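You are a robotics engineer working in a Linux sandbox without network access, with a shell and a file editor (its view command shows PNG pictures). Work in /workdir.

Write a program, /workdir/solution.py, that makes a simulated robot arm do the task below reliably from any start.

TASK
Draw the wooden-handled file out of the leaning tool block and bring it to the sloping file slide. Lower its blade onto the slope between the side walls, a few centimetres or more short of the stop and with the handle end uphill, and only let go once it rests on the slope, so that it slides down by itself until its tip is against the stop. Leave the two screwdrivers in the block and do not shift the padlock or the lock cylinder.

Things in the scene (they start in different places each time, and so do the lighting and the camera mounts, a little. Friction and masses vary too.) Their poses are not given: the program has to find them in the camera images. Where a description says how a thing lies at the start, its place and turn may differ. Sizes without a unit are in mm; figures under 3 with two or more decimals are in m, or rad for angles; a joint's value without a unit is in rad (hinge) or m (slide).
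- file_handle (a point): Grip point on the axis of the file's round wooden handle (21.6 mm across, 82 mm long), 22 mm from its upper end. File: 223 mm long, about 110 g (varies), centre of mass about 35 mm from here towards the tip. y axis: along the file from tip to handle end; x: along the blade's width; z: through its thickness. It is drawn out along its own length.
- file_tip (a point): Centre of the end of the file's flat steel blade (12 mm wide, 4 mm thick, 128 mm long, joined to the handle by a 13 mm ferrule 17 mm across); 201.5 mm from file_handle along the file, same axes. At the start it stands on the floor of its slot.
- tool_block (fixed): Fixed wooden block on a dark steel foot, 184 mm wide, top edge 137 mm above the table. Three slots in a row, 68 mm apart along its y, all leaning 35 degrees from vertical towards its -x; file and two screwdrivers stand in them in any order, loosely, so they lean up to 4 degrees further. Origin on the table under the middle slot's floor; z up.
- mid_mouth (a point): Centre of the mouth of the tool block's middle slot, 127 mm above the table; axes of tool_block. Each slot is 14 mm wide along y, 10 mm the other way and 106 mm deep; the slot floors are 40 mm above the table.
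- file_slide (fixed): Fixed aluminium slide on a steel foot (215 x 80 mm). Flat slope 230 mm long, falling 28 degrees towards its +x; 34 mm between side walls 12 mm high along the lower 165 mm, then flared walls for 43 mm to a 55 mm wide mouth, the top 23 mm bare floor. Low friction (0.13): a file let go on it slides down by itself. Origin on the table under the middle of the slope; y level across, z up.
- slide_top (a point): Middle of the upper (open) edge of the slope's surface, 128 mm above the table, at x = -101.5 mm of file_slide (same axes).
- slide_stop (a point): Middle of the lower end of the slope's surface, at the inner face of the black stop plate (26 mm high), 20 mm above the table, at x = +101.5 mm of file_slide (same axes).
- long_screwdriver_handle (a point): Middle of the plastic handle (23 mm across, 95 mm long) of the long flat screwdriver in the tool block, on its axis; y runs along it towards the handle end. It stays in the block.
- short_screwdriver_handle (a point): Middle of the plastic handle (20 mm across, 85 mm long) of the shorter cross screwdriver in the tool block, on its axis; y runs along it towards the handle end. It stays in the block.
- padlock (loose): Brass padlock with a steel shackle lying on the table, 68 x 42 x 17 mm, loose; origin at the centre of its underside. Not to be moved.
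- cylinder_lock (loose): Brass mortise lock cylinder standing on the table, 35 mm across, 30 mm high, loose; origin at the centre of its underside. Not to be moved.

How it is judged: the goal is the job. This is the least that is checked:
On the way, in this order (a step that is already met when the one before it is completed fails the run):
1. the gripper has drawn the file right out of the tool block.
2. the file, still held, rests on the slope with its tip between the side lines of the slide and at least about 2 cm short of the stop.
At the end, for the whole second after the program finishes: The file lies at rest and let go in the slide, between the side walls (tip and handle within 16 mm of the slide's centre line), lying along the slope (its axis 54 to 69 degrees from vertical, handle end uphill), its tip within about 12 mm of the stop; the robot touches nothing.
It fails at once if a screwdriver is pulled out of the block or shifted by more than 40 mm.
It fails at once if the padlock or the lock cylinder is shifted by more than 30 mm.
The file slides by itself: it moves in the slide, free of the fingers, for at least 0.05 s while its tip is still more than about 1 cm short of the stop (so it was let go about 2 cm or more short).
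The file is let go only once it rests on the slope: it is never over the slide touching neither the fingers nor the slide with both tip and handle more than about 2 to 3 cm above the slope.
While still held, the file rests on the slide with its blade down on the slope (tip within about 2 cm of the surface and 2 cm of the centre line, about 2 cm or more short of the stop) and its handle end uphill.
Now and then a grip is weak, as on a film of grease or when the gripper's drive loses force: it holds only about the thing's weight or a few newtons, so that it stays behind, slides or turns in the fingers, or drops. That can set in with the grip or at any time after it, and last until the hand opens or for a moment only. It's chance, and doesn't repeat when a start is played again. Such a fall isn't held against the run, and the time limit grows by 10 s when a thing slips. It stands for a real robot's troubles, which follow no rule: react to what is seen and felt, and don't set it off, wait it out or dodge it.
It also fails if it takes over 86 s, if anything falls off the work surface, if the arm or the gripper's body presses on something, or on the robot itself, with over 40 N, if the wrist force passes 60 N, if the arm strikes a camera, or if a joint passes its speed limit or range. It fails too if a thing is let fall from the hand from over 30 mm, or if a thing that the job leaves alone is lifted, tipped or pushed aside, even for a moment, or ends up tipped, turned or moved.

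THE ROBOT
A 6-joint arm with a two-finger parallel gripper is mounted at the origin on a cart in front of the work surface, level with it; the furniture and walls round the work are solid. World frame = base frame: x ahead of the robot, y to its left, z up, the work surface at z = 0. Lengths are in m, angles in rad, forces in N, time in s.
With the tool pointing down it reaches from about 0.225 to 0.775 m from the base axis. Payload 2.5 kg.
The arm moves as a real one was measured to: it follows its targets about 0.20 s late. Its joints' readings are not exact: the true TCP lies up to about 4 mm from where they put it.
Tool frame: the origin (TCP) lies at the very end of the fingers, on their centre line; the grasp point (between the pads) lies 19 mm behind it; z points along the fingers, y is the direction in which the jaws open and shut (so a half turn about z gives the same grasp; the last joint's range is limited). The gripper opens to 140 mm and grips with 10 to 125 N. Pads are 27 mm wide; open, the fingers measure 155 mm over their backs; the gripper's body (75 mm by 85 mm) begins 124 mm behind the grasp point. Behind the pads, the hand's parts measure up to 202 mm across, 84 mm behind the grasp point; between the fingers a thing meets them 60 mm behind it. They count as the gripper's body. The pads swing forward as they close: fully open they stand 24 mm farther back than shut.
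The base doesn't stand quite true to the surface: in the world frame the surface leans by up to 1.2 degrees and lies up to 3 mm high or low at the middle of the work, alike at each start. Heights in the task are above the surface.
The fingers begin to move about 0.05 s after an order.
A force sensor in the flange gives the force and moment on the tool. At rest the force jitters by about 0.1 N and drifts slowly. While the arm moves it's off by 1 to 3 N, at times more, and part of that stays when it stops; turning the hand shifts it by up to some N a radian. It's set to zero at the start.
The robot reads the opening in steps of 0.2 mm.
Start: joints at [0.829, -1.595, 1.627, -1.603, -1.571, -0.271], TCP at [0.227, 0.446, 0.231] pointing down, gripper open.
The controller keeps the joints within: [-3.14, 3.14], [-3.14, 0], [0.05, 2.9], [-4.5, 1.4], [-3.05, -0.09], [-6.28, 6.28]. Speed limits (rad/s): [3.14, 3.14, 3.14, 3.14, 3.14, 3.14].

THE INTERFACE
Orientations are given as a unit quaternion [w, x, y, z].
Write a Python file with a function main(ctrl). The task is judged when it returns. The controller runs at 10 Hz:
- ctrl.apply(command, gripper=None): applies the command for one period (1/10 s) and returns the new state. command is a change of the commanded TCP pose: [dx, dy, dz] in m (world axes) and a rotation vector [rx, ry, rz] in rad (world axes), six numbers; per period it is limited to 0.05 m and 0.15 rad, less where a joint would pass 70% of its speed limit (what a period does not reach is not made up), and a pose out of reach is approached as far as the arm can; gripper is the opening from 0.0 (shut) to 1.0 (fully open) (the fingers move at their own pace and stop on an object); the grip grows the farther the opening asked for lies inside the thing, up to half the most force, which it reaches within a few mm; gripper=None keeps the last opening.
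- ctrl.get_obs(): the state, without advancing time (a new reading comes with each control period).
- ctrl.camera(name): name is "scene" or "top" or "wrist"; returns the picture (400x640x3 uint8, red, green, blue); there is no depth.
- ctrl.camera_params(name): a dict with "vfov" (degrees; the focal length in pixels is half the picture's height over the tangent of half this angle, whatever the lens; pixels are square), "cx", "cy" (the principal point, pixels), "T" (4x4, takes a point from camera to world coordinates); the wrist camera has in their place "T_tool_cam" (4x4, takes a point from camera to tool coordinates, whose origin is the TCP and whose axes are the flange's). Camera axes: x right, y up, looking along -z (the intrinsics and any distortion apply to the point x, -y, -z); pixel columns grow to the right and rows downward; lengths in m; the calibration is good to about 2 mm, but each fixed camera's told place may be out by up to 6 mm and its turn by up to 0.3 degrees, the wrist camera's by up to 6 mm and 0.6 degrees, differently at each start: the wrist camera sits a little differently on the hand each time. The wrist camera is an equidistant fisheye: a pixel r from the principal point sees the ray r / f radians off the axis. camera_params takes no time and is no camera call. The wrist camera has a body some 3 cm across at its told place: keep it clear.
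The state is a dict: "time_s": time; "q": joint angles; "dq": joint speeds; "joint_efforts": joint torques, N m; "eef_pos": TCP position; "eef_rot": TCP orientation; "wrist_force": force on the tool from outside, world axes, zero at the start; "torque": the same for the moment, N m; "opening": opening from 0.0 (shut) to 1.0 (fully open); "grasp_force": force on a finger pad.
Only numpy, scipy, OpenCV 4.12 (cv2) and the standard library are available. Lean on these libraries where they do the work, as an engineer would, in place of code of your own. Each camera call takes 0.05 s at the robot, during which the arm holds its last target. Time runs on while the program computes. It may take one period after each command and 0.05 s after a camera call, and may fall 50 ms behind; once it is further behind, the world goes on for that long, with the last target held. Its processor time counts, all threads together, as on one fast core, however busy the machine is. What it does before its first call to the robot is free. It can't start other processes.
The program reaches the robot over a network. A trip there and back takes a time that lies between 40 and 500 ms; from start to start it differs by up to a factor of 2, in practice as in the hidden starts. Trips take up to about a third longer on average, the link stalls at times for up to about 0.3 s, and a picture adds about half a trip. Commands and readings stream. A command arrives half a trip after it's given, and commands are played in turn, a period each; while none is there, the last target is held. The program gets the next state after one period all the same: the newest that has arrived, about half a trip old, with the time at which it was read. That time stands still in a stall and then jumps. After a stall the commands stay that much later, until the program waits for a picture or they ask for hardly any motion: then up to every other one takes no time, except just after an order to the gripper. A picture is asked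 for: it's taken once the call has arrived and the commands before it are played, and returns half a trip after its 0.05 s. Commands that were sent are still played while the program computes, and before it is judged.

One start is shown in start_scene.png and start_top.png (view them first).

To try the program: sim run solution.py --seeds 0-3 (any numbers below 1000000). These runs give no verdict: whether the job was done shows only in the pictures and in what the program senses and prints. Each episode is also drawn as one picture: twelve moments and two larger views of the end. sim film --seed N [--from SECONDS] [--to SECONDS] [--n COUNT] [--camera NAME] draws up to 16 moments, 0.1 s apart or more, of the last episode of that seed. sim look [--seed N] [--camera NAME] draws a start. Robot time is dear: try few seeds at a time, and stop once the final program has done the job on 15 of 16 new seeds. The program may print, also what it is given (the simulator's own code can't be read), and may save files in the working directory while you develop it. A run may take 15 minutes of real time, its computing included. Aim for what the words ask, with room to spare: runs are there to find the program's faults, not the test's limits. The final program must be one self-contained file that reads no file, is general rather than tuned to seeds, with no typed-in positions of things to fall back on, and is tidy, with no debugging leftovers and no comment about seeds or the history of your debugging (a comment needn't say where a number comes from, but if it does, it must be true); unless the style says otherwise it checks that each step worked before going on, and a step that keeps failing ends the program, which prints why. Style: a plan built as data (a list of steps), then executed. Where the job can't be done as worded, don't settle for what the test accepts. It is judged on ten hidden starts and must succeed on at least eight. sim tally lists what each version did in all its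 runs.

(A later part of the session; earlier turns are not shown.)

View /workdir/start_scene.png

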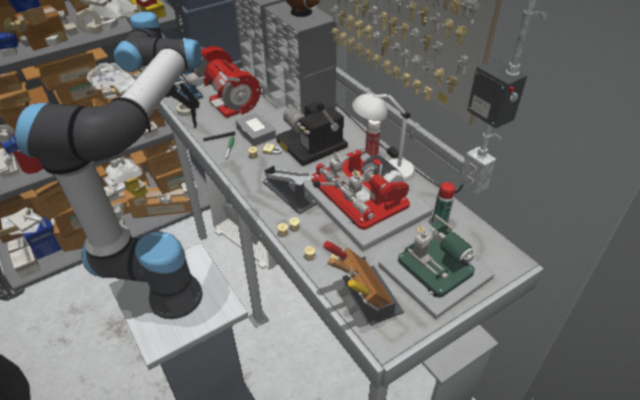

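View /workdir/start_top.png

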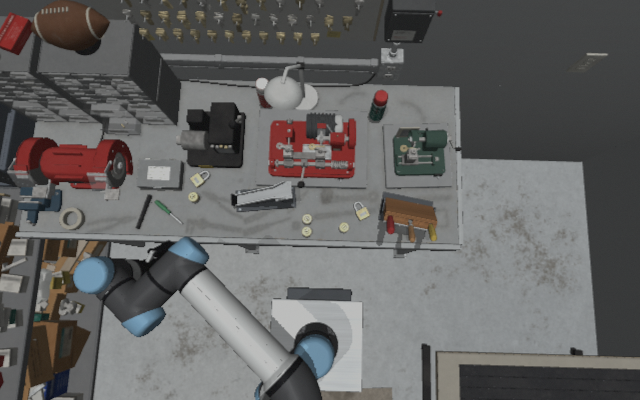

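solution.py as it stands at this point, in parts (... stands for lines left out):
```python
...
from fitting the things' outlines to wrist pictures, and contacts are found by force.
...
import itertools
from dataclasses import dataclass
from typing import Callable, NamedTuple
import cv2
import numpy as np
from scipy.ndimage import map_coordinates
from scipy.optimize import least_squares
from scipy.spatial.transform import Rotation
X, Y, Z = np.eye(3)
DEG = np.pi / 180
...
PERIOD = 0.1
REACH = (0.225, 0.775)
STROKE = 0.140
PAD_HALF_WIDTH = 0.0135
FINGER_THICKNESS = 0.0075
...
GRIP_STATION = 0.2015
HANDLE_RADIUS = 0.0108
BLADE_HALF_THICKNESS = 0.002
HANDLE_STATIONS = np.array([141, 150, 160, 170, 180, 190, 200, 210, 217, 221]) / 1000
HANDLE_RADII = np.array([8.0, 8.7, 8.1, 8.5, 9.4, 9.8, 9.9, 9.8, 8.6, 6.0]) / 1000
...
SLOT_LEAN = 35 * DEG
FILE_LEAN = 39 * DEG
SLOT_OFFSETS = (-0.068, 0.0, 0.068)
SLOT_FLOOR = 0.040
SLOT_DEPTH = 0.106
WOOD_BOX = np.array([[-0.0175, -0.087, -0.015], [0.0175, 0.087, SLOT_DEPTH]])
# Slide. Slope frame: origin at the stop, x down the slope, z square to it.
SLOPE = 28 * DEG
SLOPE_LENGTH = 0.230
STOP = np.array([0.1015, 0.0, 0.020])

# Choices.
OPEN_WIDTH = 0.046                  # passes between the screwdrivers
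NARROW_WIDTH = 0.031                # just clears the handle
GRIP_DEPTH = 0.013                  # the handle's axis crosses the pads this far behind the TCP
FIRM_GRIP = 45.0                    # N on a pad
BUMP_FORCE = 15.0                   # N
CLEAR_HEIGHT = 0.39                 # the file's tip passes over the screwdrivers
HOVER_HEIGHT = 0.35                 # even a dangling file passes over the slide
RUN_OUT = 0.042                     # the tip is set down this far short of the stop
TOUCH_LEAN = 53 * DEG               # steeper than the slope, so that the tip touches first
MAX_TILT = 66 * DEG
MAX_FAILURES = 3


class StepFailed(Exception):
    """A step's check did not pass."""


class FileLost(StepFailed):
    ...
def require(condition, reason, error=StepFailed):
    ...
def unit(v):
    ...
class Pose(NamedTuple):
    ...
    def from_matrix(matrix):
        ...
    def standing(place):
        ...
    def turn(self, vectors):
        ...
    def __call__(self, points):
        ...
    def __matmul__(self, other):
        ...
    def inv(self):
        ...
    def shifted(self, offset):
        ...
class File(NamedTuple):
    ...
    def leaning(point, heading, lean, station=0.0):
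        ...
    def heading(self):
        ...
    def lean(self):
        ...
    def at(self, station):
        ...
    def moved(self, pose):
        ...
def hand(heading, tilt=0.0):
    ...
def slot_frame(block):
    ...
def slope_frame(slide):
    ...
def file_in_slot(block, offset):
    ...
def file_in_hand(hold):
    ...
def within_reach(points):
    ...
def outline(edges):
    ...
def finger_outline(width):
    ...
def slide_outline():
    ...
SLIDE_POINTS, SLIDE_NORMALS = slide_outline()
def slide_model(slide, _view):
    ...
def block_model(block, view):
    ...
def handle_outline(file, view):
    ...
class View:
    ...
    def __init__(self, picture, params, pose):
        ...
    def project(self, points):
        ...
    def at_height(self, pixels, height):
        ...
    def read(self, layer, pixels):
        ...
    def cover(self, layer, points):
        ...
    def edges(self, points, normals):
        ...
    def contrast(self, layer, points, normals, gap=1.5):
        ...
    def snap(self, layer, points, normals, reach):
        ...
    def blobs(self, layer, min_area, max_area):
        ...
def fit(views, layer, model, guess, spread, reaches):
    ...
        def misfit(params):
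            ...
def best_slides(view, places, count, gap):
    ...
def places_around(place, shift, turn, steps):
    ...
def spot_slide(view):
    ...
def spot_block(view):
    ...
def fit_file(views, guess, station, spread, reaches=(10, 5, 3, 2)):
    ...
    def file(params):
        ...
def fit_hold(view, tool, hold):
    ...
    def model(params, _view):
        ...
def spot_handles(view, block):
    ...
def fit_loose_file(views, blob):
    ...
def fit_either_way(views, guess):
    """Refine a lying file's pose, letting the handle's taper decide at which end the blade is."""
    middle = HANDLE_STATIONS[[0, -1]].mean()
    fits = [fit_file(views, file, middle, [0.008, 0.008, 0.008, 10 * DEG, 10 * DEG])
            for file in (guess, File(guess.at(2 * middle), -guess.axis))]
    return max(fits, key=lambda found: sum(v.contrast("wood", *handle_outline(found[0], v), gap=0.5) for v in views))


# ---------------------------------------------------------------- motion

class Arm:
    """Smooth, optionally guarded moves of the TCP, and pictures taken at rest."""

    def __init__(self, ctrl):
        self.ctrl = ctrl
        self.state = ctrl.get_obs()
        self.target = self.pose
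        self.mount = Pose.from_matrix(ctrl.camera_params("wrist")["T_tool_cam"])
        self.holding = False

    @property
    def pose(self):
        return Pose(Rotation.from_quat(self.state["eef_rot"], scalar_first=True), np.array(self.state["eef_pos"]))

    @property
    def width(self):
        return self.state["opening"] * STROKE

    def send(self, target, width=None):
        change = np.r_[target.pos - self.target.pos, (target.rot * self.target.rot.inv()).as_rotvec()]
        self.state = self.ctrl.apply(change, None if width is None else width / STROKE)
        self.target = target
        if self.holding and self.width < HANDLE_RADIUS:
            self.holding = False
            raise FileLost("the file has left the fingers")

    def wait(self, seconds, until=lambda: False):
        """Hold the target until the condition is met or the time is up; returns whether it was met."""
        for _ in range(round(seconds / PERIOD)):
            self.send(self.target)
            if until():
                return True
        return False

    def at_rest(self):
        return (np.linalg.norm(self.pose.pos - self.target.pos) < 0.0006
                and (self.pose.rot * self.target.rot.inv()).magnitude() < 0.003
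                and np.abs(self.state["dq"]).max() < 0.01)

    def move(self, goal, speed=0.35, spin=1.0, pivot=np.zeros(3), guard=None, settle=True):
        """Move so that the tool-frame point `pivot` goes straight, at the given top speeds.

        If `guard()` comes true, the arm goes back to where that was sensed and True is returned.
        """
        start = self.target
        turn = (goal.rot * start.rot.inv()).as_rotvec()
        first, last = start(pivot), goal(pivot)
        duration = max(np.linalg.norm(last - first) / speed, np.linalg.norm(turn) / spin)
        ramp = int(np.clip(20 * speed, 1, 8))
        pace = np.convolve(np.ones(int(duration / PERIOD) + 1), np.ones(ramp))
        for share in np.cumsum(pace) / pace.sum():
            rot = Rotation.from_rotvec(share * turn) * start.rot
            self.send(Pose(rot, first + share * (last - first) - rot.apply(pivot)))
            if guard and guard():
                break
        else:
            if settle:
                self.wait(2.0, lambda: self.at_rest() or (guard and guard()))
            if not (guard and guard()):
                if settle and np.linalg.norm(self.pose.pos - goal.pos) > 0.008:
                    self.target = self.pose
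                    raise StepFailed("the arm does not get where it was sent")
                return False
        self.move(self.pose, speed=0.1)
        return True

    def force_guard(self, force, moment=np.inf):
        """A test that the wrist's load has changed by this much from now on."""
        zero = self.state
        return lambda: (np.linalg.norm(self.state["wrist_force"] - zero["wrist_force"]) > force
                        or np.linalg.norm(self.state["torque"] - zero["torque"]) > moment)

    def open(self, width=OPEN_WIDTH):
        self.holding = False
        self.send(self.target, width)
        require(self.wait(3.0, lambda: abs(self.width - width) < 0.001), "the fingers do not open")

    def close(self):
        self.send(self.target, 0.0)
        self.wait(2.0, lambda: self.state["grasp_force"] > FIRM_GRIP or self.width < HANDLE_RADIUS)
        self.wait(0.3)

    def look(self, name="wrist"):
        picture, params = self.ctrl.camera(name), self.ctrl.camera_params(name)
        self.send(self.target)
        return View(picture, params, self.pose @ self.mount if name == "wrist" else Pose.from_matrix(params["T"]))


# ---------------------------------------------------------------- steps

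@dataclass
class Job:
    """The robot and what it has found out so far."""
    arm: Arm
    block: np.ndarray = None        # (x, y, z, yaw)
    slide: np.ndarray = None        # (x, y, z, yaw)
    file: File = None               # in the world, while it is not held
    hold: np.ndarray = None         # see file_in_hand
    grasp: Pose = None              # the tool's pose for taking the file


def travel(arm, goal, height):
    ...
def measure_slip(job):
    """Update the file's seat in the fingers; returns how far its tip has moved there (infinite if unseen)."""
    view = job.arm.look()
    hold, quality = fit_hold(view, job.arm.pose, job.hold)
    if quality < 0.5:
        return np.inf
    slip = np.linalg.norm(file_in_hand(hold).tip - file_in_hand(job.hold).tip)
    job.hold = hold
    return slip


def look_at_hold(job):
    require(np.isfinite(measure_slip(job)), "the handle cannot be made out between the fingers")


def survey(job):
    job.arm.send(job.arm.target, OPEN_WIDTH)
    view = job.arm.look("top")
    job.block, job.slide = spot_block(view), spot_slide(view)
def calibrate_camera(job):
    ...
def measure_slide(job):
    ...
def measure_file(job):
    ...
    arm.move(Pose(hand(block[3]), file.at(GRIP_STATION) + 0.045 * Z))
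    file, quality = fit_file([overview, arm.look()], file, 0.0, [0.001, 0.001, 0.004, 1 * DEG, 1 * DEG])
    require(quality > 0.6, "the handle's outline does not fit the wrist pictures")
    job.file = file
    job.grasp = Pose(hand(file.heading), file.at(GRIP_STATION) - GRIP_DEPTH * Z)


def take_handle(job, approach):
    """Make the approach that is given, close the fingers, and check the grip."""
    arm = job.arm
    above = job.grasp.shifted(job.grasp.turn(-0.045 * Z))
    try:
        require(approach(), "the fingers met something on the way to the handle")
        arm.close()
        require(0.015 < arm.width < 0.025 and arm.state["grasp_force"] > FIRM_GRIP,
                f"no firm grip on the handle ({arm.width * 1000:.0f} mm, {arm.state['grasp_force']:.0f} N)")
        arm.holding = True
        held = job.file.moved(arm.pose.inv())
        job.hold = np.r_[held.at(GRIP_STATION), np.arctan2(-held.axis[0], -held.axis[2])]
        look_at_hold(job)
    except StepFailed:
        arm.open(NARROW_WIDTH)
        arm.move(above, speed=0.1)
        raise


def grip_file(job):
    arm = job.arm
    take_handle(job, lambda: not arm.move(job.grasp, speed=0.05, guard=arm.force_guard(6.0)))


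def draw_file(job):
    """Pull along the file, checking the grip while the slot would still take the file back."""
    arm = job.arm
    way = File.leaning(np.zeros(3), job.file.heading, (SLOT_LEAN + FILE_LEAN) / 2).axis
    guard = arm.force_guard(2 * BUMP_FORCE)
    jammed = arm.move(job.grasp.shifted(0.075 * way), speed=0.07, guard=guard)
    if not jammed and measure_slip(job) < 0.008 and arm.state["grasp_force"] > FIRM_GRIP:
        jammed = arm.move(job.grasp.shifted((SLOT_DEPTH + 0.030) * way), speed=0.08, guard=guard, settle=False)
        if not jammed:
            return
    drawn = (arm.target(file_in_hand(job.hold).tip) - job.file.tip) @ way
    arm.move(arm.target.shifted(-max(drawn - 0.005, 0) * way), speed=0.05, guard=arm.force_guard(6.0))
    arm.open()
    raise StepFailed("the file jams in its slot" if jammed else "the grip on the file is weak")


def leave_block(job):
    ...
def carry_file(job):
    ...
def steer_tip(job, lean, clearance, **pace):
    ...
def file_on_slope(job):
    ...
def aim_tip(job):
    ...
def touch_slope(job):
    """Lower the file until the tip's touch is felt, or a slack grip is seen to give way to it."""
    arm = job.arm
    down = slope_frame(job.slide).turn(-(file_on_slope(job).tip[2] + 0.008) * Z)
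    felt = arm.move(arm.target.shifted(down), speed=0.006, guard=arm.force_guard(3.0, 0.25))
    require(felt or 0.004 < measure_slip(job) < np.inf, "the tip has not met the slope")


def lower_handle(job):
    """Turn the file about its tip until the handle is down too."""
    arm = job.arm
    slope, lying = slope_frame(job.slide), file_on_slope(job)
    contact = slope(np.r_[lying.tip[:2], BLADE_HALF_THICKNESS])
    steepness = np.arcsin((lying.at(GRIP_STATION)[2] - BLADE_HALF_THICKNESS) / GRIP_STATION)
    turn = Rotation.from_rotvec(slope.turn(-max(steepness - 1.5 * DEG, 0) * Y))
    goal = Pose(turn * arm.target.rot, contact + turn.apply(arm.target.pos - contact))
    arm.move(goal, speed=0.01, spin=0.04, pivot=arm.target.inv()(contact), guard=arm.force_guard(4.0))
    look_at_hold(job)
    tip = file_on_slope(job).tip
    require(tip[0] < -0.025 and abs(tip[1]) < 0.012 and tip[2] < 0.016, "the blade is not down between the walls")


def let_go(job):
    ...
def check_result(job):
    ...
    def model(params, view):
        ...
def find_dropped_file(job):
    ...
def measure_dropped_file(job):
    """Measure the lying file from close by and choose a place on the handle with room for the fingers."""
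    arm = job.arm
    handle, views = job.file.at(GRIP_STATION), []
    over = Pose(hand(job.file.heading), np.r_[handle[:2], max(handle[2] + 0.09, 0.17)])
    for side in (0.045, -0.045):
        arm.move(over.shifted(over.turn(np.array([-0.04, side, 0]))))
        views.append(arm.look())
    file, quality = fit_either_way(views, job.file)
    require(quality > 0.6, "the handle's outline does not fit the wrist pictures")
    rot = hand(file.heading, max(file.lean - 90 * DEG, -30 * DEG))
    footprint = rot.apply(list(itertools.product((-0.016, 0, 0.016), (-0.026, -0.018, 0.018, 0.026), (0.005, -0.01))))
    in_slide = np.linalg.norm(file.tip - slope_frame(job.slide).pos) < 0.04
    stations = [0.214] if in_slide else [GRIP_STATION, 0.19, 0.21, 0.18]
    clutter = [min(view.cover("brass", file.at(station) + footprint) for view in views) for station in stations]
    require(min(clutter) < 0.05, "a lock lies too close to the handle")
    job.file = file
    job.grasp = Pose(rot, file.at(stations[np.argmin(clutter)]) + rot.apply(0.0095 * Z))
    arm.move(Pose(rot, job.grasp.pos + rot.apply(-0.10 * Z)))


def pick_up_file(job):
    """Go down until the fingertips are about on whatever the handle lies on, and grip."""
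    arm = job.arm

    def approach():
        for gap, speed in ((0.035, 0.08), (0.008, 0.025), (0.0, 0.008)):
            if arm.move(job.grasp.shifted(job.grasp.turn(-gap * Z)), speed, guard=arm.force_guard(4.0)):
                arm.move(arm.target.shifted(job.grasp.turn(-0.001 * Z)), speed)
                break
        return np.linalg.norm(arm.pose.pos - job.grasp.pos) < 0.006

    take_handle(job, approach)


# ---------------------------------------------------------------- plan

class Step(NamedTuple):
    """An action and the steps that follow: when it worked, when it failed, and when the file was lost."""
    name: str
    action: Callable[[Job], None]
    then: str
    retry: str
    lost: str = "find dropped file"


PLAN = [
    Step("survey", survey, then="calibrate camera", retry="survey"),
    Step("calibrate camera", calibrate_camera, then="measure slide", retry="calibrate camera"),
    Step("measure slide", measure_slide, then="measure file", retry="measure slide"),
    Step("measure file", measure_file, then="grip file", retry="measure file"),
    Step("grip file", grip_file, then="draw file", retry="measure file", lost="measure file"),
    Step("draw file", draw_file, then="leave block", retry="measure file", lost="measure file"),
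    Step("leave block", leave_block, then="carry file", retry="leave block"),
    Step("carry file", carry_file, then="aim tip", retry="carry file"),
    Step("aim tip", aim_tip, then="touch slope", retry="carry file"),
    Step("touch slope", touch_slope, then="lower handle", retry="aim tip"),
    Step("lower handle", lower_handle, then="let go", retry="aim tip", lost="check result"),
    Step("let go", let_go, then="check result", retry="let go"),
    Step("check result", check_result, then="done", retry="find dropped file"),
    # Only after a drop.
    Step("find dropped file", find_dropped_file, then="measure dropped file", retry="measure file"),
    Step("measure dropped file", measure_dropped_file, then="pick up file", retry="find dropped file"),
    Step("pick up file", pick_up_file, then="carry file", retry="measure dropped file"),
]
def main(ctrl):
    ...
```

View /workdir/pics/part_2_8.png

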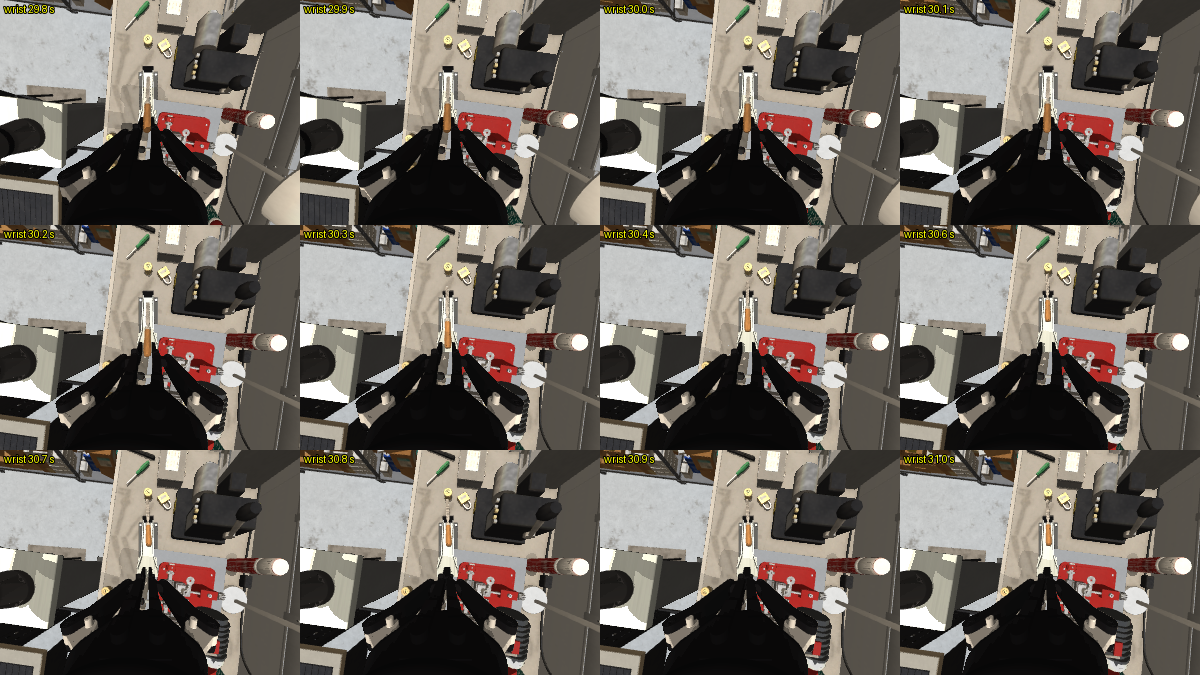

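```bash
cd /workdir; python3 - <<'E'
s=open('solution.py').read()
def rep(a,b):
    global s
    assert s.count(a)==1,a
    s=s.replace(a,b)
rep("    if quality < 0.5:\n        return np.inf","    if quality < 0.65:\n        return np.inf")
rep(s[s.index("    turn = Rotation.from_rotvec(slope.turn(-max"):s.index("    look_at_hold(job)\n    tip = file_on_slope(job).tip\n    require(tip[0] < -0.025")],'''    start, guard = arm.target, arm.force_guard(4.0)
    for angle, spin in ((6 * DEG, 0.06), (1.5 * DEG, 0.022)):
        turn = Rotation.from_rotvec(slope.turn(-max(steepness - angle, 0) * Y))
        goal = Pose(turn * start.rot, contact + turn.apply(start.pos - contact))
        if arm.move(goal, speed=0.01, spin=spin, pivot=start.inv()(contact), guard=guard):
            break
''')
rep('"""Turn the file about its tip until the handle is down too."""','"""Turn the file about its tip until the handle is down too: a falling handle flips the blade over the stop."""')
rep("job.grasp.pos) < 0.006\n","job.grasp.pos) < 0.011\n")
open('solution.py','w').write(s)
E
(cat solution.py wrap.py; cat <<'E'
_once=[]
def _cr(job,f=PLAN[[s.name for s in PLAN].index('check result')].action):
    f(job)
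    if not _once: _once.append(1); raise StepFailed('INJECTED')
PLAN=[s._replace(action=_cr) if s.name=='check result' else s for s in PLAN]
E
) > dev.py; sim run dev.py --seeds 17 | grep -v "fit \[[0-7]\]"
mk(){ (cat solution.py wrap.py; echo "FAULT=$1"; cat fault.py) > dev.py; }
mk "('loose','aim tip',0.3,1.2)"; sim run dev.py --seeds 9 | grep -v "fit \[[0-7]\]"
```

```text
seed 17: stopped at 86.00 s: out of time (86.0 s, 0.12 s of it while the program computed)
  peaks (forces smoothed over 0.04 s; joint_speed as a share of its limit): {'wrist_N': 8.51, 'joint_speed': 0.36}
  printed:
    > survey 0.5167 N 0 
    > calibrate camera 1.4 N 0 
       fit [2, 3] light [ 0.5337  0.1926 -0.005   1.325 ] q 0.93 d [ 0.0001 -0.0017 -0.005  -0.0015]
    > measure slide 6.8917 N 0 
       fit [4, 5] wood [ 0.4767 -0.439   0.0473 -0.8181  0.6865] q 1.00 d [-0.0003 -0.      0.0068 -0.0136  0.0059]
    > measure file 14.4583 N 0 
    > grip file 17.75 N 61 
    > draw file 21.0667 N 61 
    > leave block 23.975 N 61 
       fit [8] wood [-0.0001 -0.0002 -0.0127  0.6817] q 1.00 d [ 0.     -0.0001  0.0003 -0.0043]
    > carry file 26.875 N 61 
       fit [9] wood [-0.0001 -0.0001 -0.0125  0.6815] q 1.00 d [-0.      0.      0.0002 -0.0003]
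       fit [10] wood [-0.0004 -0.0002 -0.0127  0.6873] q 1.00 d [-0.0002 -0.0001 -0.0002  0.0059]
    > aim tip 31.6167 N 61 File(tip=array([-0.0421,  0.0002,  0.01  ]), axis=array([-0.9886, -0.0002,  0.1507]))
       guard hit 34.425 [0.511  0.1018 0.143 ]
    > touch slope 34.425 N 61 
       guard hit 38.8167 [0.5095 0.0948 0.1311]
       fit [11] wood [-0.0003 -0.0003 -0.013   0.6932] q 1.00 d [ 0.0001 -0.0001 -0.0003  0.0059]
    > lower handle 39.3917 N 61 File(tip=array([-0.0415,  0.    ,  0.0032]), axis=array([-0.9978,  0.0001,  0.0658]))
    > let go 40.3167 N 2 
       fit [12] wood [0.0002 0.0006 0.01  ] q 1.00 d [0.0002 0.0006 0.01  ]
    > check result 43.3333 N 0 
    43.3 s: 'check result' failed: INJECTED
       fit [13, 14] wood [0.5229 0.1396 0.1085 1.3442 1.0723] q 1.00 d [ 0.      0.0024 -0.0015 -0.0694  0.0251]
       fit [13, 14] wood [ 0.5233  0.1381  0.1044 -1.7614  1.8777] q 0.87 d [ 0.0005  0.0009 -0.0056 -0.0335 -0.2167]
    > find dropped file 50.5917 N 0 
       fit [15, 16] wood [0.5217 0.1406 0.1118 1.3394 1.0538] q 1.00 d [-0.0012  0.001   0.0033 -0.0048 -0.0185]
       fit [15, 16] wood [ 0.5215  0.1396  0.112  -1.8189  1.9503] q 0.67 d [-0.0014 -0.      0.0035 -0.0216 -0.119 ]
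    > measure dropped file 58.325 N 0 
       fit [17] wood [ 0.0114 -0.0003 -0.006   1.573 ] q 0.87 d [-0.0011 -0.0001  0.0032  0.0025]
    > pick up file 64.8417 N 63 
       fit [18] wood [ 0.0114 -0.0003 -0.0059  1.5762] q 0.87 d [-0.     -0.      0.0001  0.0033]
    > carry file 68.7667 N 62 
       fit [19] wood [ 0.0112 -0.0003 -0.0056  1.5791] q 0.87 d [-0.0002  0.      0.0003  0.0029]
       fit [20] wood [ 0.0112 -0.0002 -0.0055  1.5784] q 0.90 d [ 0.      0.0001  0.0001 -0.0007]
    > aim tip 73.9917 N 62 File(tip=array([-0.0419, -0.    ,  0.0087]), axis=array([-0.9876, -0.0002,  0.157 ]))
       fit [21] wood [ 0.0111 -0.0003 -0.0053  1.5812] q 0.90 d [-0.0001 -0.0001  0.0002  0.0027]
    > touch slope 77.8667 N 63 
    77.9 s: 'touch slope' failed: the tip has not met the slope
       fit [22] wood [ 0.0113 -0.0003 -0.0058  1.5808] q 0.87 d [ 0.0003  0.     -0.0005 -0.0004]
       fit [23] wood [ 0.0113 -0.0002 -0.0056  1.5802] q 0.87 d [-0.0001  0.0001  0.0001 -0.0006]
    > aim tip 81.1583 N 62 File(tip=array([-0.042 , -0.    ,  0.0087]), axis=array([-0.9876, -0.0002,  0.1569]))
       fit [24] wood [ 0.0111 -0.0003 -0.0054  1.5836] q 0.90 d [-0.0002 -0.0001  0.0003  0.0034]
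    > touch slope 85.075 N 63 
    85.1 s: 'touch slope' failed: the tip has not met the slope
    > aim tip 85.8667 N 62 File(tip=array([-0.042 ,  0.0001,  0.0107]), axis=array([-0.9878, -0.0003,  0.1555]))
seed 17 drawn, picture: /workdir/pics/film_14_17.png
1 run
seed 9: ran (71.07 s, 0.17 s of it while the program computed)
  peaks (forces smoothed over 0.04 s; joint_speed as a share of its limit): {'wrist_N': 2.61, 'joint_speed': 0.3}
  printed:
    > survey 0.475 N 0 
    > calibrate camera 1.1583 N 0 
       fit [2, 3] light [ 0.5377  0.2176 -0.0042  1.3859] q 0.94 d [ 0.0011 -0.0011 -0.0042  0.0245]
    > measure slide 6.325 N 0 
       fit [4, 5] wood [ 0.533  -0.3675  0.0466 -0.5748  0.6943] q 1.00 d [-0.0004 -0.      0.0048 -0.0156  0.0136]
    > measure file 13.175 N 0 
    > grip file 16.2583 N 61 
    > draw file 19.3583 N 61 
    > leave block 22.1583 N 61 
       fit [8] wood [-0.0008  0.     -0.0128  0.6924] q 0.97 d [ 0.0002 -0.      0.0005 -0.0094]
    > carry file 24.8083 N 61 
    INJECT ('loose', 'aim tip', 0.3, 1.2) 25.1333 [0.5269 0.1599 0.3161]
       slack 0.0195 33.77413630485535
       slack 0.02058580454349518 15.313169360160828
       slack 0.021056243522167208 7.704143822193146
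       slack 0.02127304831624031 4.367267489433289
       slack 0.02137862389922142 2.813139483332634
       slack 0.021432395215332505 2.0502515137195587
       slack 0.021472395215332504 1.5017827972769737
       slack 0.021512395215332502 0.8631450589746237
       fit [9] wood [-0.0018 -0.0001 -0.0121  0.6873] q 0.67 d [-0.0009 -0.0001  0.0007 -0.0051]
       fit [9] wood [-0.0005 -0.0002 -0.004   0.6297] q 1.00 d [-0.0005 -0.0002  0.001   0.0188]
       fit [9] wood [ 0.0002 -0.0001 -0.0058  0.6174] q 0.97 d [-0.0027 -0.0001  0.0031  0.0066]
       fit [9] wood [ 0.0004 -0.0001 -0.0063  0.6134] q 0.97 d [-0.0021 -0.0001  0.0023  0.0898]
       fit [9] wood [-0.0003 -0.0002 -0.0046  0.6252] q 1.00 d [-0.0031 -0.0002  0.0123  0.0143]
       fit [10] wood [-0.0007 -0.0003 -0.0038  0.6076] q 1.00 d [-0.0001 -0.0001  0.0002 -0.022 ]
    > aim tip 34.4167 N 1 File(tip=array([-0.0426,  0.0002,  0.0044]), axis=array([-0.984 , -0.0001,  0.1781]))
       fit [11] wood [-0.0003 -0.0003 -0.004   0.6597] q 1.00 d [ 0.0003  0.     -0.0002  0.052 ]
    > touch slope 37.4083 N 1 
       fit [12] wood [ 0.0008 -0.0002 -0.0042  0.7338] q 0.93 d [ 0.0011  0.0001 -0.0002  0.0741]
    > lower handle 42.9833 N 1 File(tip=array([-0.0407, -0.0001,  0.019 ]), axis=array([-0.9987,  0.0002, -0.0519]))
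    43.0 s: 'lower handle' failed: the blade is not down between the walls
       fit [13] wood [ 0.0005 -0.0001 -0.0039  0.6254] q 1.00 d [-0.0003  0.      0.0002 -0.1084]
       fit [14] wood [ 0.0002 -0.0003 -0.0038  0.5968] q 1.00 d [-0.0003 -0.0002  0.0002 -0.0286]
    > aim tip 47.8167 N 1 File(tip=array([-0.043 ,  0.0002,  0.003 ]), axis=array([-0.9828, -0.    ,  0.1845]))
       fit [15] wood [ 0.0006 -0.0003 -0.0039  0.6431] q 1.00 d [ 0.0004 -0.     -0.0001  0.0463]
    > touch slope 50.575 N 1 
       fit [16] wood [ 0.0015 -0.0002 -0.0041  0.7325] q 0.97 d [ 0.0009  0.0001 -0.0002  0.0894]
    > lower handle 56.15 N 1 File(tip=array([-0.0411, -0.0001,  0.0208]), axis=array([-0.9981,  0.0001, -0.0616]))
    56.1 s: 'lower handle' failed: the blade is not down between the walls
       fit [17] wood [ 0.0013 -0.0001 -0.0035  0.6311] q 1.00 d [-0.0002  0.0001  0.0006 -0.1014]
       fit [18] wood [ 0.0011 -0.0002 -0.0032  0.6095] q 1.00 d [-0.0002 -0.0001  0.0003 -0.0216]
    > aim tip 61.0417 N 1 File(tip=array([-0.0427,  0.0001,  0.0043]), axis=array([-0.9841, -0.0001,  0.1777]))
       fit [19] wood [ 0.0016 -0.0002 -0.0035  0.6599] q 1.00 d [ 0.0005 -0.     -0.0003  0.0504]
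    > touch slope 63.975 N 1 
       fit [20] wood [ 0.0024 -0.0002 -0.0037  0.7429] q 0.93 d [ 0.0009  0.     -0.0002  0.083 ]
    > lower handle 69.575 N 1 File(tip=array([-0.041 , -0.    ,  0.0204]), axis=array([-0.9982,  0.0001, -0.0599]))
    69.6 s: 'lower handle' failed: the blade is not down between the walls
    Giving up: 'lower handle' keeps failing.
    saved 13
seed 9 drawn, picture: /workdir/pics/film_15_9.png
1 run
```

```bash
cd /workdir; python3 - <<'E'
s=open('solution.py').read()
def rep(a,b):
    global s
    assert s.count(a)==1,a
    s=s.replace(a,b)
rep("MAX_TILT = 66","REST_HEIGHT = 0.013                 # of the grip point above the slope, with tip and handle down\nMAX_TILT = 66")
rep("-(file_on_slope(job).tip[2] + 0.008) * Z)","(REST_HEIGHT - file_on_slope(job).at(GRIP_STATION)[2]) * Z)")
rep("""    steepness = np.arcsin((lying.at(GRIP_STATION)[2] - BLADE_HALF_THICKNESS) / GRIP_STATION)
""","")
rep("""    for angle, spin in ((6 * DEG, 0.06), (1.5 * DEG, 0.022)):
        turn = Rotation.from_rotvec(slope.turn(-max(steepness - angle, 0) * Y))
""","""    for height, spin in ((REST_HEIGHT + 0.010, 0.06), (REST_HEIGHT, 0.022)):
        angle = max(lying.at(GRIP_STATION)[2] - height, 0) / GRIP_STATION
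        turn = Rotation.from_rotvec(slope.turn(-angle * Y))
""")
rep("""    arm.move(Pose(rot, job.grasp.pos + rot.apply(-0.10 * Z)))""","""    arm.move(Pose(rot, job.grasp.pos + rot.apply(-0.08 * Z)))""")
open('solution.py','w').write(s)
E
mk(){ (cat solution.py wrap.py; echo "FAULT=$1"; cat fault.py) > dev.py; }
mk "('loose','aim tip',0.3,1.2)"; sim run dev.py --seeds 9 | grep -v -e "fit \[[0-9]\]" -e slack
mk "('drop','carry file',0.8)"; sim run dev.py --seeds 17,12 | grep -v "fit \[[0-7]\]"
```

```text
seed 9: ran (46.03 s, 0.17 s of it while the program computed)
  peaks (forces smoothed over 0.04 s; joint_speed as a share of its limit): {'wrist_N': 2.62, 'joint_speed': 0.3}
  printed:
    > survey 0.475 N 0 
    > calibrate camera 1.1417 N 0 
       fit [2, 3] light [ 0.5377  0.2176 -0.0041  1.3859] q 0.94 d [ 0.0011 -0.0011 -0.0041  0.0245]
    > measure slide 6.325 N 0 
       fit [4, 5] wood [ 0.5333 -0.3675  0.0461 -0.5731  0.6976] q 1.00 d [-0.0001 -0.      0.0041 -0.014   0.017 ]
    > measure file 13.175 N 0 
    > grip file 16.2417 N 61 
    > draw file 19.3583 N 61 
    > leave block 22.15 N 61 
    > carry file 24.8 N 61 
    INJECT ('loose', 'aim tip', 0.3, 1.2) 25.125 [0.5268 0.1595 0.3184]
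       fit [10] wood [-0.0003 -0.0003  0.0002  0.6365] q 1.00 d [-0.0002 -0.0001 -0.0001 -0.031 ]
    > aim tip 34.4167 N 1 File(tip=array([-0.0432,  0.0001,  0.0028]), axis=array([-0.9824, -0.0001,  0.1869]))
       fit [11] wood [ 0.0005 -0.0003 -0.0001  0.7556] q 1.00 d [ 0.0008 -0.     -0.0004  0.1191]
    > touch slope 39.85 N 1 
       fit [12] wood [ 0.0008 -0.0003 -0.0008  0.7709] q 1.00 d [ 0.0004  0.     -0.0006  0.0153]
    > lower handle 41.1167 N 1 File(tip=array([-0.0398,  0.0001,  0.0037]), axis=array([-0.9988, -0.    ,  0.0497]))
    > let go 41.825 N 0 
       fit [13] wood [-0.0011 -0.001  -0.0044] q 1.00 d [-0.0011 -0.001  -0.0044]
    > check result 44.5417 N 0 
    44.5 s: the file lies against the stop.
    saved 14
seed 9 drawn, picture: /workdir/pics/film_16_9.png
1 run
seed 17: ran (90.03 s, 0.13 s of it while the program computed)
  peaks (forces smoothed over 0.04 s; joint_speed as a share of its limit): {'wrist_N': 30.01, 'joint_speed': 0.34}
  printed:
    > survey 0.5167 N 0 
    > calibrate camera 1.4167 N 0 
       fit [2, 3] light [ 0.5336  0.1925 -0.0051  1.3249] q 0.93 d [ 0.0001 -0.0017 -0.0051 -0.0015]
    > measure slide 6.8917 N 0 
       fit [4, 5] wood [ 0.4766 -0.439   0.0471 -0.8183  0.6871] q 1.00 d [-0.0004 -0.0001  0.0067 -0.0138  0.0064]
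    > measure file 14.4583 N 0 
    > grip file 19.0917 N 0 
    19.1 s: 'grip file' failed: no firm grip on the handle (21 mm, 13 N)
       fit [6, 7] wood [ 0.4766 -0.4385  0.0464 -0.8157  0.6843] q 1.00 d [-0.     -0.0002  0.0062 -0.0094  0.0036]
    > measure file 24.6083 N 0 
    > grip file 29.0917 N 0 
    29.1 s: 'grip file' failed: no firm grip on the handle (21 mm, 11 N)
       fit [8] wood [ 0.5244 -0.3898 -0.0019 -0.8056] q 0.91 d [ 0.0004 -0.0003 -0.0004  0.0008]
       fit [8, 9] wood [ 0.4768 -0.4389  0.047  -0.8166  0.6879] q 1.00 d [-0.0003 -0.0003  0.0072 -0.011   0.0073]
    > measure file 34.9333 N 0 
       fit [10] wood [-0.0001 -0.0001 -0.0135  0.6901] q 1.00 d [-0.0001 -0.0001 -0.0006  0.0025]
    > grip file 38.125 N 61 
       fit [11] wood [-0.0002 -0.0001 -0.0134  0.6915] q 1.00 d [-0.0001  0.      0.      0.0014]
    > draw file 41.275 N 61 
    > leave block 44.2167 N 64 
    INJECT ('drop', 'carry file', 0.8) 45.125 [0.5225 0.0391 0.354 ]
    > carry file 46.1083 N 0 
    46.1 s: 'carry file' failed: the file has left the fingers
       fit [12, 13] wood [0.5321 0.1851 0.0879 1.0882 1.0959] q 1.00 d [ 0.0006  0.0019 -0.0021  0.0199  0.0487]
       fit [12, 13] wood [ 0.5316  0.1833  0.0849 -2.0238  1.8558] q 0.73 d [ 0.0001  0.0002 -0.0051  0.0495 -0.2386]
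    > find dropped file 52.775 N 0 
       fit [14, 15] wood [0.5306 0.1853 0.0927 1.0916 1.0586] q 1.00 d [-0.0015  0.0002  0.0048  0.0034 -0.0374]
       fit [14, 15] wood [ 0.53    0.1843  0.0928 -2.0597  1.9223] q 0.70 d [-0.0021 -0.0008  0.0049 -0.0062 -0.1234]
    > measure dropped file 60.3583 N 0 
       guard hit 65.025 [0.5218 0.1683 0.1004]
       fit [16] wood [-0.0015 -0.0004  0.0033  1.5749] q 0.90 d [-0.0014 -0.0009  0.0051  0.0041]
    > pick up file 67.1333 N 62 
       fit [17] wood [-0.0015 -0.0003  0.0034  1.5735] q 0.83 d [-0.0001  0.0001  0.0001 -0.0014]
    > carry file 71.1583 N 62 
       fit [18] wood [-0.0017 -0.0001  0.0032  1.569 ] q 0.97 d [-0.0001  0.0002 -0.0002 -0.0044]
       fit [19] wood [-0.0017 -0.0001  0.0034  1.5656] q 0.97 d [-0.0001  0.      0.0001 -0.0034]
    > aim tip 76.2667 N 62 File(tip=array([-0.0421,  0.0001,  0.0081]), axis=array([-0.9872, -0.0002,  0.1598]))
       guard hit 81.5417 [0.5095 0.0957 0.1443]
    > touch slope 81.5417 N 62 
       fit [20] wood [-0.0023 -0.0001  0.0049  1.5659] q 1.00 d [-0.0005 -0.      0.0015  0.0003]
    > lower handle 83.8583 N 62 File(tip=array([-0.0422, -0.0002, -0.0163]), axis=array([-0.9902,  0.0002,  0.14  ]))
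    > let go 84.7167 N 0 
       fit [21] wood [ 0.0002 -0.0039 -0.0137] q 1.00 d [ 0.0002 -0.0039 -0.0137]
    > check result 88.425 N 0 
    88.4 s: the file lies against the stop.
    saved 15
seed 12: stopped at 40.11 s: the force at the wrist passed 60 N (40.11 s, 0.12 s of it while the program computed)
  peaks (forces smoothed over 0.04 s; joint_speed as a share of its limit): {'wrist_N': 60.29, 'joint_speed': 0.36}
  printed:
    > survey 0.3917 N 0 
    > calibrate camera 1.15 N 0 
       fit [2, 3] light [ 0.4453  0.2432 -0.0066  1.3627] q 0.99 d [ 0.0005 -0.0011 -0.0066  0.0188]
    > measure slide 6.2167 N 0 
       fit [4, 5] wood [ 0.5114 -0.3057  0.0438 -1.0312  0.69  ] q 1.00 d [-0.0002  0.      0.0064  0.0013  0.0093]
    > measure file 13.4417 N 0 
    > grip file 16.5083 N 61 
    > draw file 19.5917 N 61 
    > leave block 22.6917 N 61 
    INJECT ('drop', 'carry file', 0.8) 23.5917 [0.4473 0.1119 0.3514]
    > carry file 24.475 N 0 
    24.5 s: 'carry file' failed: the file has left the fingers
       fit [8, 9] wood [0.5224 0.2103 0.009  1.2762 1.3422] q 0.85 d [-0.0002  0.0005 -0.001  -0.0598  0.0332]
       fit [8, 9] wood [ 0.5233  0.2101  0.0043 -1.8143  1.6003] q 1.00 d [ 0.0007  0.0002 -0.0057 -0.0087 -0.2323]
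    > find dropped file 30.175 N 0 
       fit [10, 11] wood [ 0.5226  0.2075  0.0049 -1.804   1.5798] q 1.00 d [-0.0007 -0.0026  0.0006  0.0102 -0.0205]
       fit [10, 11] wood [0.5227 0.207  0.0045 1.3308 1.4942] q 0.77 d [-0.0006 -0.003   0.0002  0.0035 -0.0471]
    > measure dropped file 38.0 N 0 
    > pick up file 39.9917 N 18 
seed 12 drawn, picture: /workdir/pics/film_18_12.png
seed 17 drawn, picture: /workdir/pics/film_18_17.png
2 run
```

```bash
cd /workdir; sim film --seed 12 --from 37.5 --to 40.1 --n 6 --camera wrist
```

View /workdir/pics/film_18_12.png

```text
picture: /workdir/pics/part_3_12.png
```

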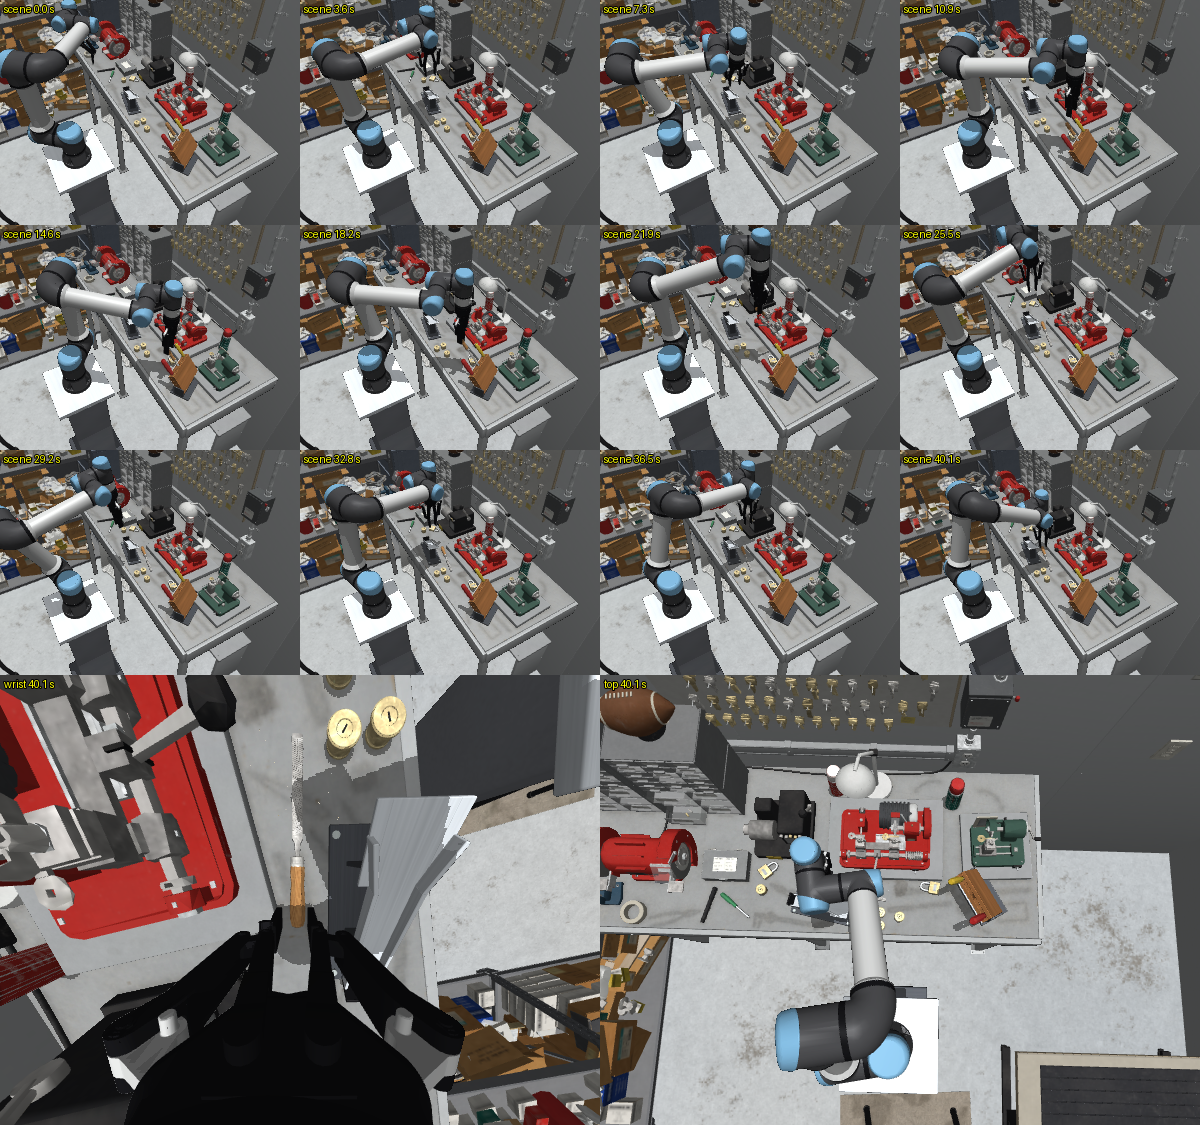

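```bash
cd /workdir; python3 - <<'E'
s=open('solution.py').read()
def rep(a,b):
    global s
    assert s.count(a)==1,a
    s=s.replace(a,b)
rep("MAX_FAILURES = 3","MAX_FAILURES = 4")
rep("NARROW_WIDTH = 0.031 ","NARROW_WIDTH = 0.030 ")
rep("""        self.wait(2.0, lambda: self.state["grasp_force"] > FIRM_GRIP or self.width < HANDLE_RADIUS)
        self.wait(0.3)
""","""        self.wait(2.0, lambda: self.width < 2.2 * HANDLE_RADIUS)
        self.wait(0.4)
""")
rep("""    grasp: Pose = None              # the tool's pose for taking the file
""","""    grasp: Pose = None              # the tool's pose for taking the file
    pickups: int = 0                # tries at a dropped file
""")
rep(s[s.index("def take_handle"):s.index("def draw_file")],'''def reach_handle(job):
    bumped = job.arm.move(job.grasp, speed=0.05, guard=job.arm.force_guard(6.0))
    require(not bumped, "the fingers met something on the way to the handle")


def grip_handle(job):
    """Close on the handle; if the grip is not firm and plain to see, open again."""
    arm = job.arm
    width = arm.width
    arm.close()
    require(0.015 < arm.width < 0.025, "the fingers did not close on the handle", FileLost)
    held = job.file.moved(arm.pose.inv())
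    job.hold = np.r_[held.at(GRIP_STATION), np.arctan2(-held.axis[0], -held.axis[2])]
    seen, force = np.isfinite(measure_slip(job)), arm.state["grasp_force"]
    if not seen or force < FIRM_GRIP:
        arm.open(width)
        raise StepFailed(f"the grip is weak ({force:.0f} N)" if seen else "no handle shows between the fingers")
    arm.holding = True


''')
rep(s[s.index("    clutter = ["):s.index("# ---------------------------------------------------------------- plan")],'''    free = [station for station in stations
            if min(view.cover("brass", file.at(station) + footprint) for view in views) < 0.05]
    require(free, "a lock lies too close to the handle")
    job.file = file
    job.grasp = Pose(rot, file.at(free[job.pickups % len(free)]) + rot.apply(0.0095 * Z))
    job.pickups += 1


def reach_dropped_file(job):
    """Go down, ever slower, until the fingertips are about on whatever the handle lies on."""
    arm = job.arm
    above = job.grasp.shifted(job.grasp.turn(-0.08 * Z))
    arm.move(above)
    for gap, speed in ((0.032, 0.05), (0.0, 0.009)):
        if arm.move(job.grasp.shifted(job.grasp.turn(-gap * Z)), speed, guard=arm.force_guard(3.0)):
            arm.move(arm.target.shifted(job.grasp.turn(-0.001 * Z)), speed)
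            break
    if np.linalg.norm(arm.pose.pos - job.grasp.pos) > 0.011:
        arm.move(above)
        raise StepFailed("the fingers met something on the way to the handle")


''')
rep('''then="grip file", retry="measure file"),
    Step("grip file", grip_file, then="draw file", retry="measure file", lost="measure file"),
''','''then="reach handle", retry="measure file"),
    Step("reach handle", reach_handle, then="grip handle", retry="measure file"),
    Step("grip handle", grip_handle, then="draw file", retry="grip handle", lost="measure file"),
''')
rep('''then="pick up file", retry="find dropped file"),
    Step("pick up file", pick_up_file, then="carry file", retry="measure dropped file"),
''','''then="reach dropped file", retry="find dropped file"),
    Step("reach dropped file", reach_dropped_file, then="grip dropped file", retry="measure dropped file"),
    Step("grip dropped file", grip_handle, then="carry file", retry="grip dropped file"),
''')
open('solution.py','w').write(s)
E
mk(){ (cat solution.py wrap.py; echo "FAULT=$1"; cat fault.py) > dev.py; }
mk "('drop','carry file',0.8)"; sim run dev.py --seeds 12,19 | grep -v "fit \[[0-7]\]"
```

```text
seed 12: ran (81.32 s, 0.12 s of it while the program computed)
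  peaks (forces smoothed over 0.04 s; joint_speed as a share of its limit): {'wrist_N': 23.09, 'joint_speed': 0.36}
  printed:
    > survey 0.3917 N 0 
    > calibrate camera 1.15 N 0 
       fit [2, 3] light [ 0.4453  0.2432 -0.0066  1.3627] q 0.99 d [ 0.0005 -0.0011 -0.0066  0.0188]
    > measure slide 6.2167 N 0 
       fit [4, 5] wood [ 0.5114 -0.3057  0.0438 -1.0312  0.69  ] q 1.00 d [-0.0002  0.      0.0064  0.0013  0.0093]
    > measure file 13.4417 N 0 
    > reach handle 15.2417 N 0 
    > grip handle 16.5083 N 61 
    > draw file 19.5917 N 61 
    > leave block 22.6917 N 61 
    INJECT ('drop', 'carry file', 0.8) 23.5917 [0.4473 0.1119 0.3514]
    > carry file 24.475 N 0 
    24.5 s: 'carry file' failed: the file has left the fingers
       fit [8, 9] wood [0.5224 0.2104 0.0087 1.2722 1.3433] q 0.85 d [-0.0002  0.0006 -0.0013 -0.0638  0.0343]
       fit [8, 9] wood [ 0.5234  0.2102  0.0037 -1.8175  1.5971] q 1.00 d [ 0.0008  0.0004 -0.0063 -0.0119 -0.2355]
    > find dropped file 30.175 N 0 
       fit [10, 11] wood [ 0.5227  0.2074  0.0044 -1.8022  1.6072] q 1.00 d [-0.0007 -0.0028  0.0007  0.0153  0.0101]
       fit [10, 11] wood [0.5227 0.207  0.0036 1.3346 1.5017] q 0.73 d [-0.0007 -0.0033 -0.0001  0.0105 -0.0429]
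    > measure dropped file 36.1917 N 0 
       guard hit 40.1917 [0.5274 0.2282 0.0271]
    > reach dropped file 42.3 N 0 
    42.3 s: 'reach dropped file' failed: the fingers met something on the way to the handle
       fit [12, 13] wood [ 0.5227  0.2075  0.0044 -1.8063  1.5922] q 1.00 d [ 0.0001  0.     -0.     -0.0042 -0.015 ]
       fit [12, 13] wood [0.5227 0.207  0.0035 1.3241 1.5457] q 0.80 d [ 0.     -0.0005 -0.0009 -0.0153  0.0114]
    > measure dropped file 46.5667 N 0 
       guard hit 54.1583 [ 0.5252  0.216  -0.0041]
    > reach dropped file 54.6417 N 0 
       fit [14] wood [-0.0106  0.     -0.0075  1.5678] q 0.90 d [ 0.0009 -0.0005 -0.0007 -0.0033]
    > grip dropped file 55.9167 N 62 
       fit [15] wood [-0.0106 -0.     -0.0077  1.5653] q 1.00 d [ 0.     -0.     -0.0001 -0.0025]
    > carry file 62.8167 N 62 
       fit [16] wood [-0.0104 -0.0001 -0.008   1.5632] q 0.97 d [ 0.0002 -0.0001 -0.0003 -0.0021]
       fit [17] wood [-0.0104 -0.0001 -0.008   1.5626] q 0.93 d [ 0.     -0.     -0.     -0.0007]
    > aim tip 67.525 N 62 File(tip=array([-0.042 ,  0.    ,  0.0088]), axis=array([-0.9876, -0.    ,  0.1571]))
       guard hit 70.85 [0.4261 0.1511 0.139 ]
    > touch slope 70.85 N 62 
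       guard hit 75.0417 [0.425  0.1446 0.1281]
       fit [18] wood [-0.0106 -0.0001 -0.0071  1.5692] q 0.93 d [-0.0002  0.0001  0.0009  0.0066]
    > lower handle 75.525 N 62 File(tip=array([-0.0414, -0.0007, -0.0016]), axis=array([-0.9969,  0.0011,  0.0791]))
    > let go 76.225 N 0 
       fit [19] wood [-0.     -0.      0.0042] q 1.00 d [-0.     -0.      0.0042]
    > check result 79.825 N 0 
    79.8 s: the file lies against the stop.
    saved 16
seed 19: ran (73.0 s, 0.13 s of it while the program computed)
  peaks (forces smoothed over 0.04 s; joint_speed as a share of its limit): {'wrist_N': 13.77, 'joint_speed': 0.36}
  printed:
    > survey 0.6417 N 0 
    > calibrate camera 1.5 N 0 
       fit [2, 3] light [ 0.4547  0.2187 -0.005   1.2689] q 0.92 d [ 0.0011 -0.0004 -0.005   0.0123]
    > measure slide 7.15 N 0 
       fit [4, 5] wood [ 0.5063 -0.3424  0.0469 -0.9326  0.6944] q 1.00 d [0.     0.0001 0.0062 0.0003 0.0137]
    > measure file 14.9167 N 0 
    > reach handle 16.925 N 0 
    > grip handle 18.55 N 61 
    > draw file 21.9083 N 61 
    > leave block 24.8083 N 61 
    INJECT ('drop', 'carry file', 0.8) 25.6083 [0.4575 0.0476 0.3564]
    > carry file 26.6917 N 0 
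    26.7 s: 'carry file' failed: the file has left the fingers
       fit [8, 9] wood [0.5059 0.0622 0.0053 1.3107 1.574 ] q 1.00 d [ 0.0005  0.0011 -0.0047 -0.0033  0.265 ]
       fit [8, 9] wood [ 0.5059  0.0625  0.007  -1.7871  1.3877] q 0.92 d [ 0.0005  0.0013 -0.003   0.0405 -0.4449]
    > find dropped file 33.1333 N 0 
       fit [10, 11] wood [0.5023 0.0631 0.0088 1.3092 1.6296] q 0.93 d [-0.0037  0.0008  0.0035 -0.0015  0.0556]
       fit [10, 11] wood [ 0.5026  0.0634  0.0063 -1.8304  1.5519] q 0.77 d [-0.0033  0.0012  0.001   0.0005 -0.0157]
    > measure dropped file 38.9583 N 0 
       guard hit 46.95 [ 0.4974  0.0438 -0.0013]
    > reach dropped file 47.6 N 0 
       fit [12] wood [-0.0014 -0.0003 -0.008   1.5734] q 0.97 d [-0.0014 -0.     -0.0005  0.0025]
    > grip dropped file 49.2167 N 61 
       fit [13] wood [-0.0014 -0.0002 -0.0083  1.5694] q 0.97 d [ 0.0001  0.0001 -0.0003 -0.004 ]
    > carry file 53.8417 N 61 
       fit [14] wood [-0.0014  0.     -0.0083  1.5645] q 0.93 d [-0.      0.0002 -0.     -0.0049]
       fit [15] wood [-0.0016  0.     -0.0078  1.5664] q 0.97 d [-0.0001  0.      0.0006  0.0019]
    > aim tip 59.0917 N 61 File(tip=array([-0.042 , -0.0001,  0.0092]), axis=array([-0.9881,  0.0003,  0.1539]))
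       guard hit 61.5167 [0.4256 0.1252 0.1519]
    > touch slope 61.5167 N 61 
       fit [16] wood [-0.0018 -0.0001 -0.0061  1.5693] q 0.93 d [-0.0002 -0.0001  0.0017  0.0029]
    > lower handle 66.8333 N 61 File(tip=array([-0.0422, -0.0001,  0.0034]), axis=array([-0.9992,  0.0006,  0.0401]))
    > let go 67.7167 N 0 
       fit [17] wood [-0.0009 -0.0034 -0.0118] q 1.00 d [-0.0009 -0.0034 -0.0118]
    > check result 71.3833 N 0 
    71.4 s: the file lies against the stop.
    saved 17
seed 12 drawn, picture: /workdir/pics/film_20_12.png
seed 19 drawn, picture: /workdir/pics/film_20_19.png
2 run
```

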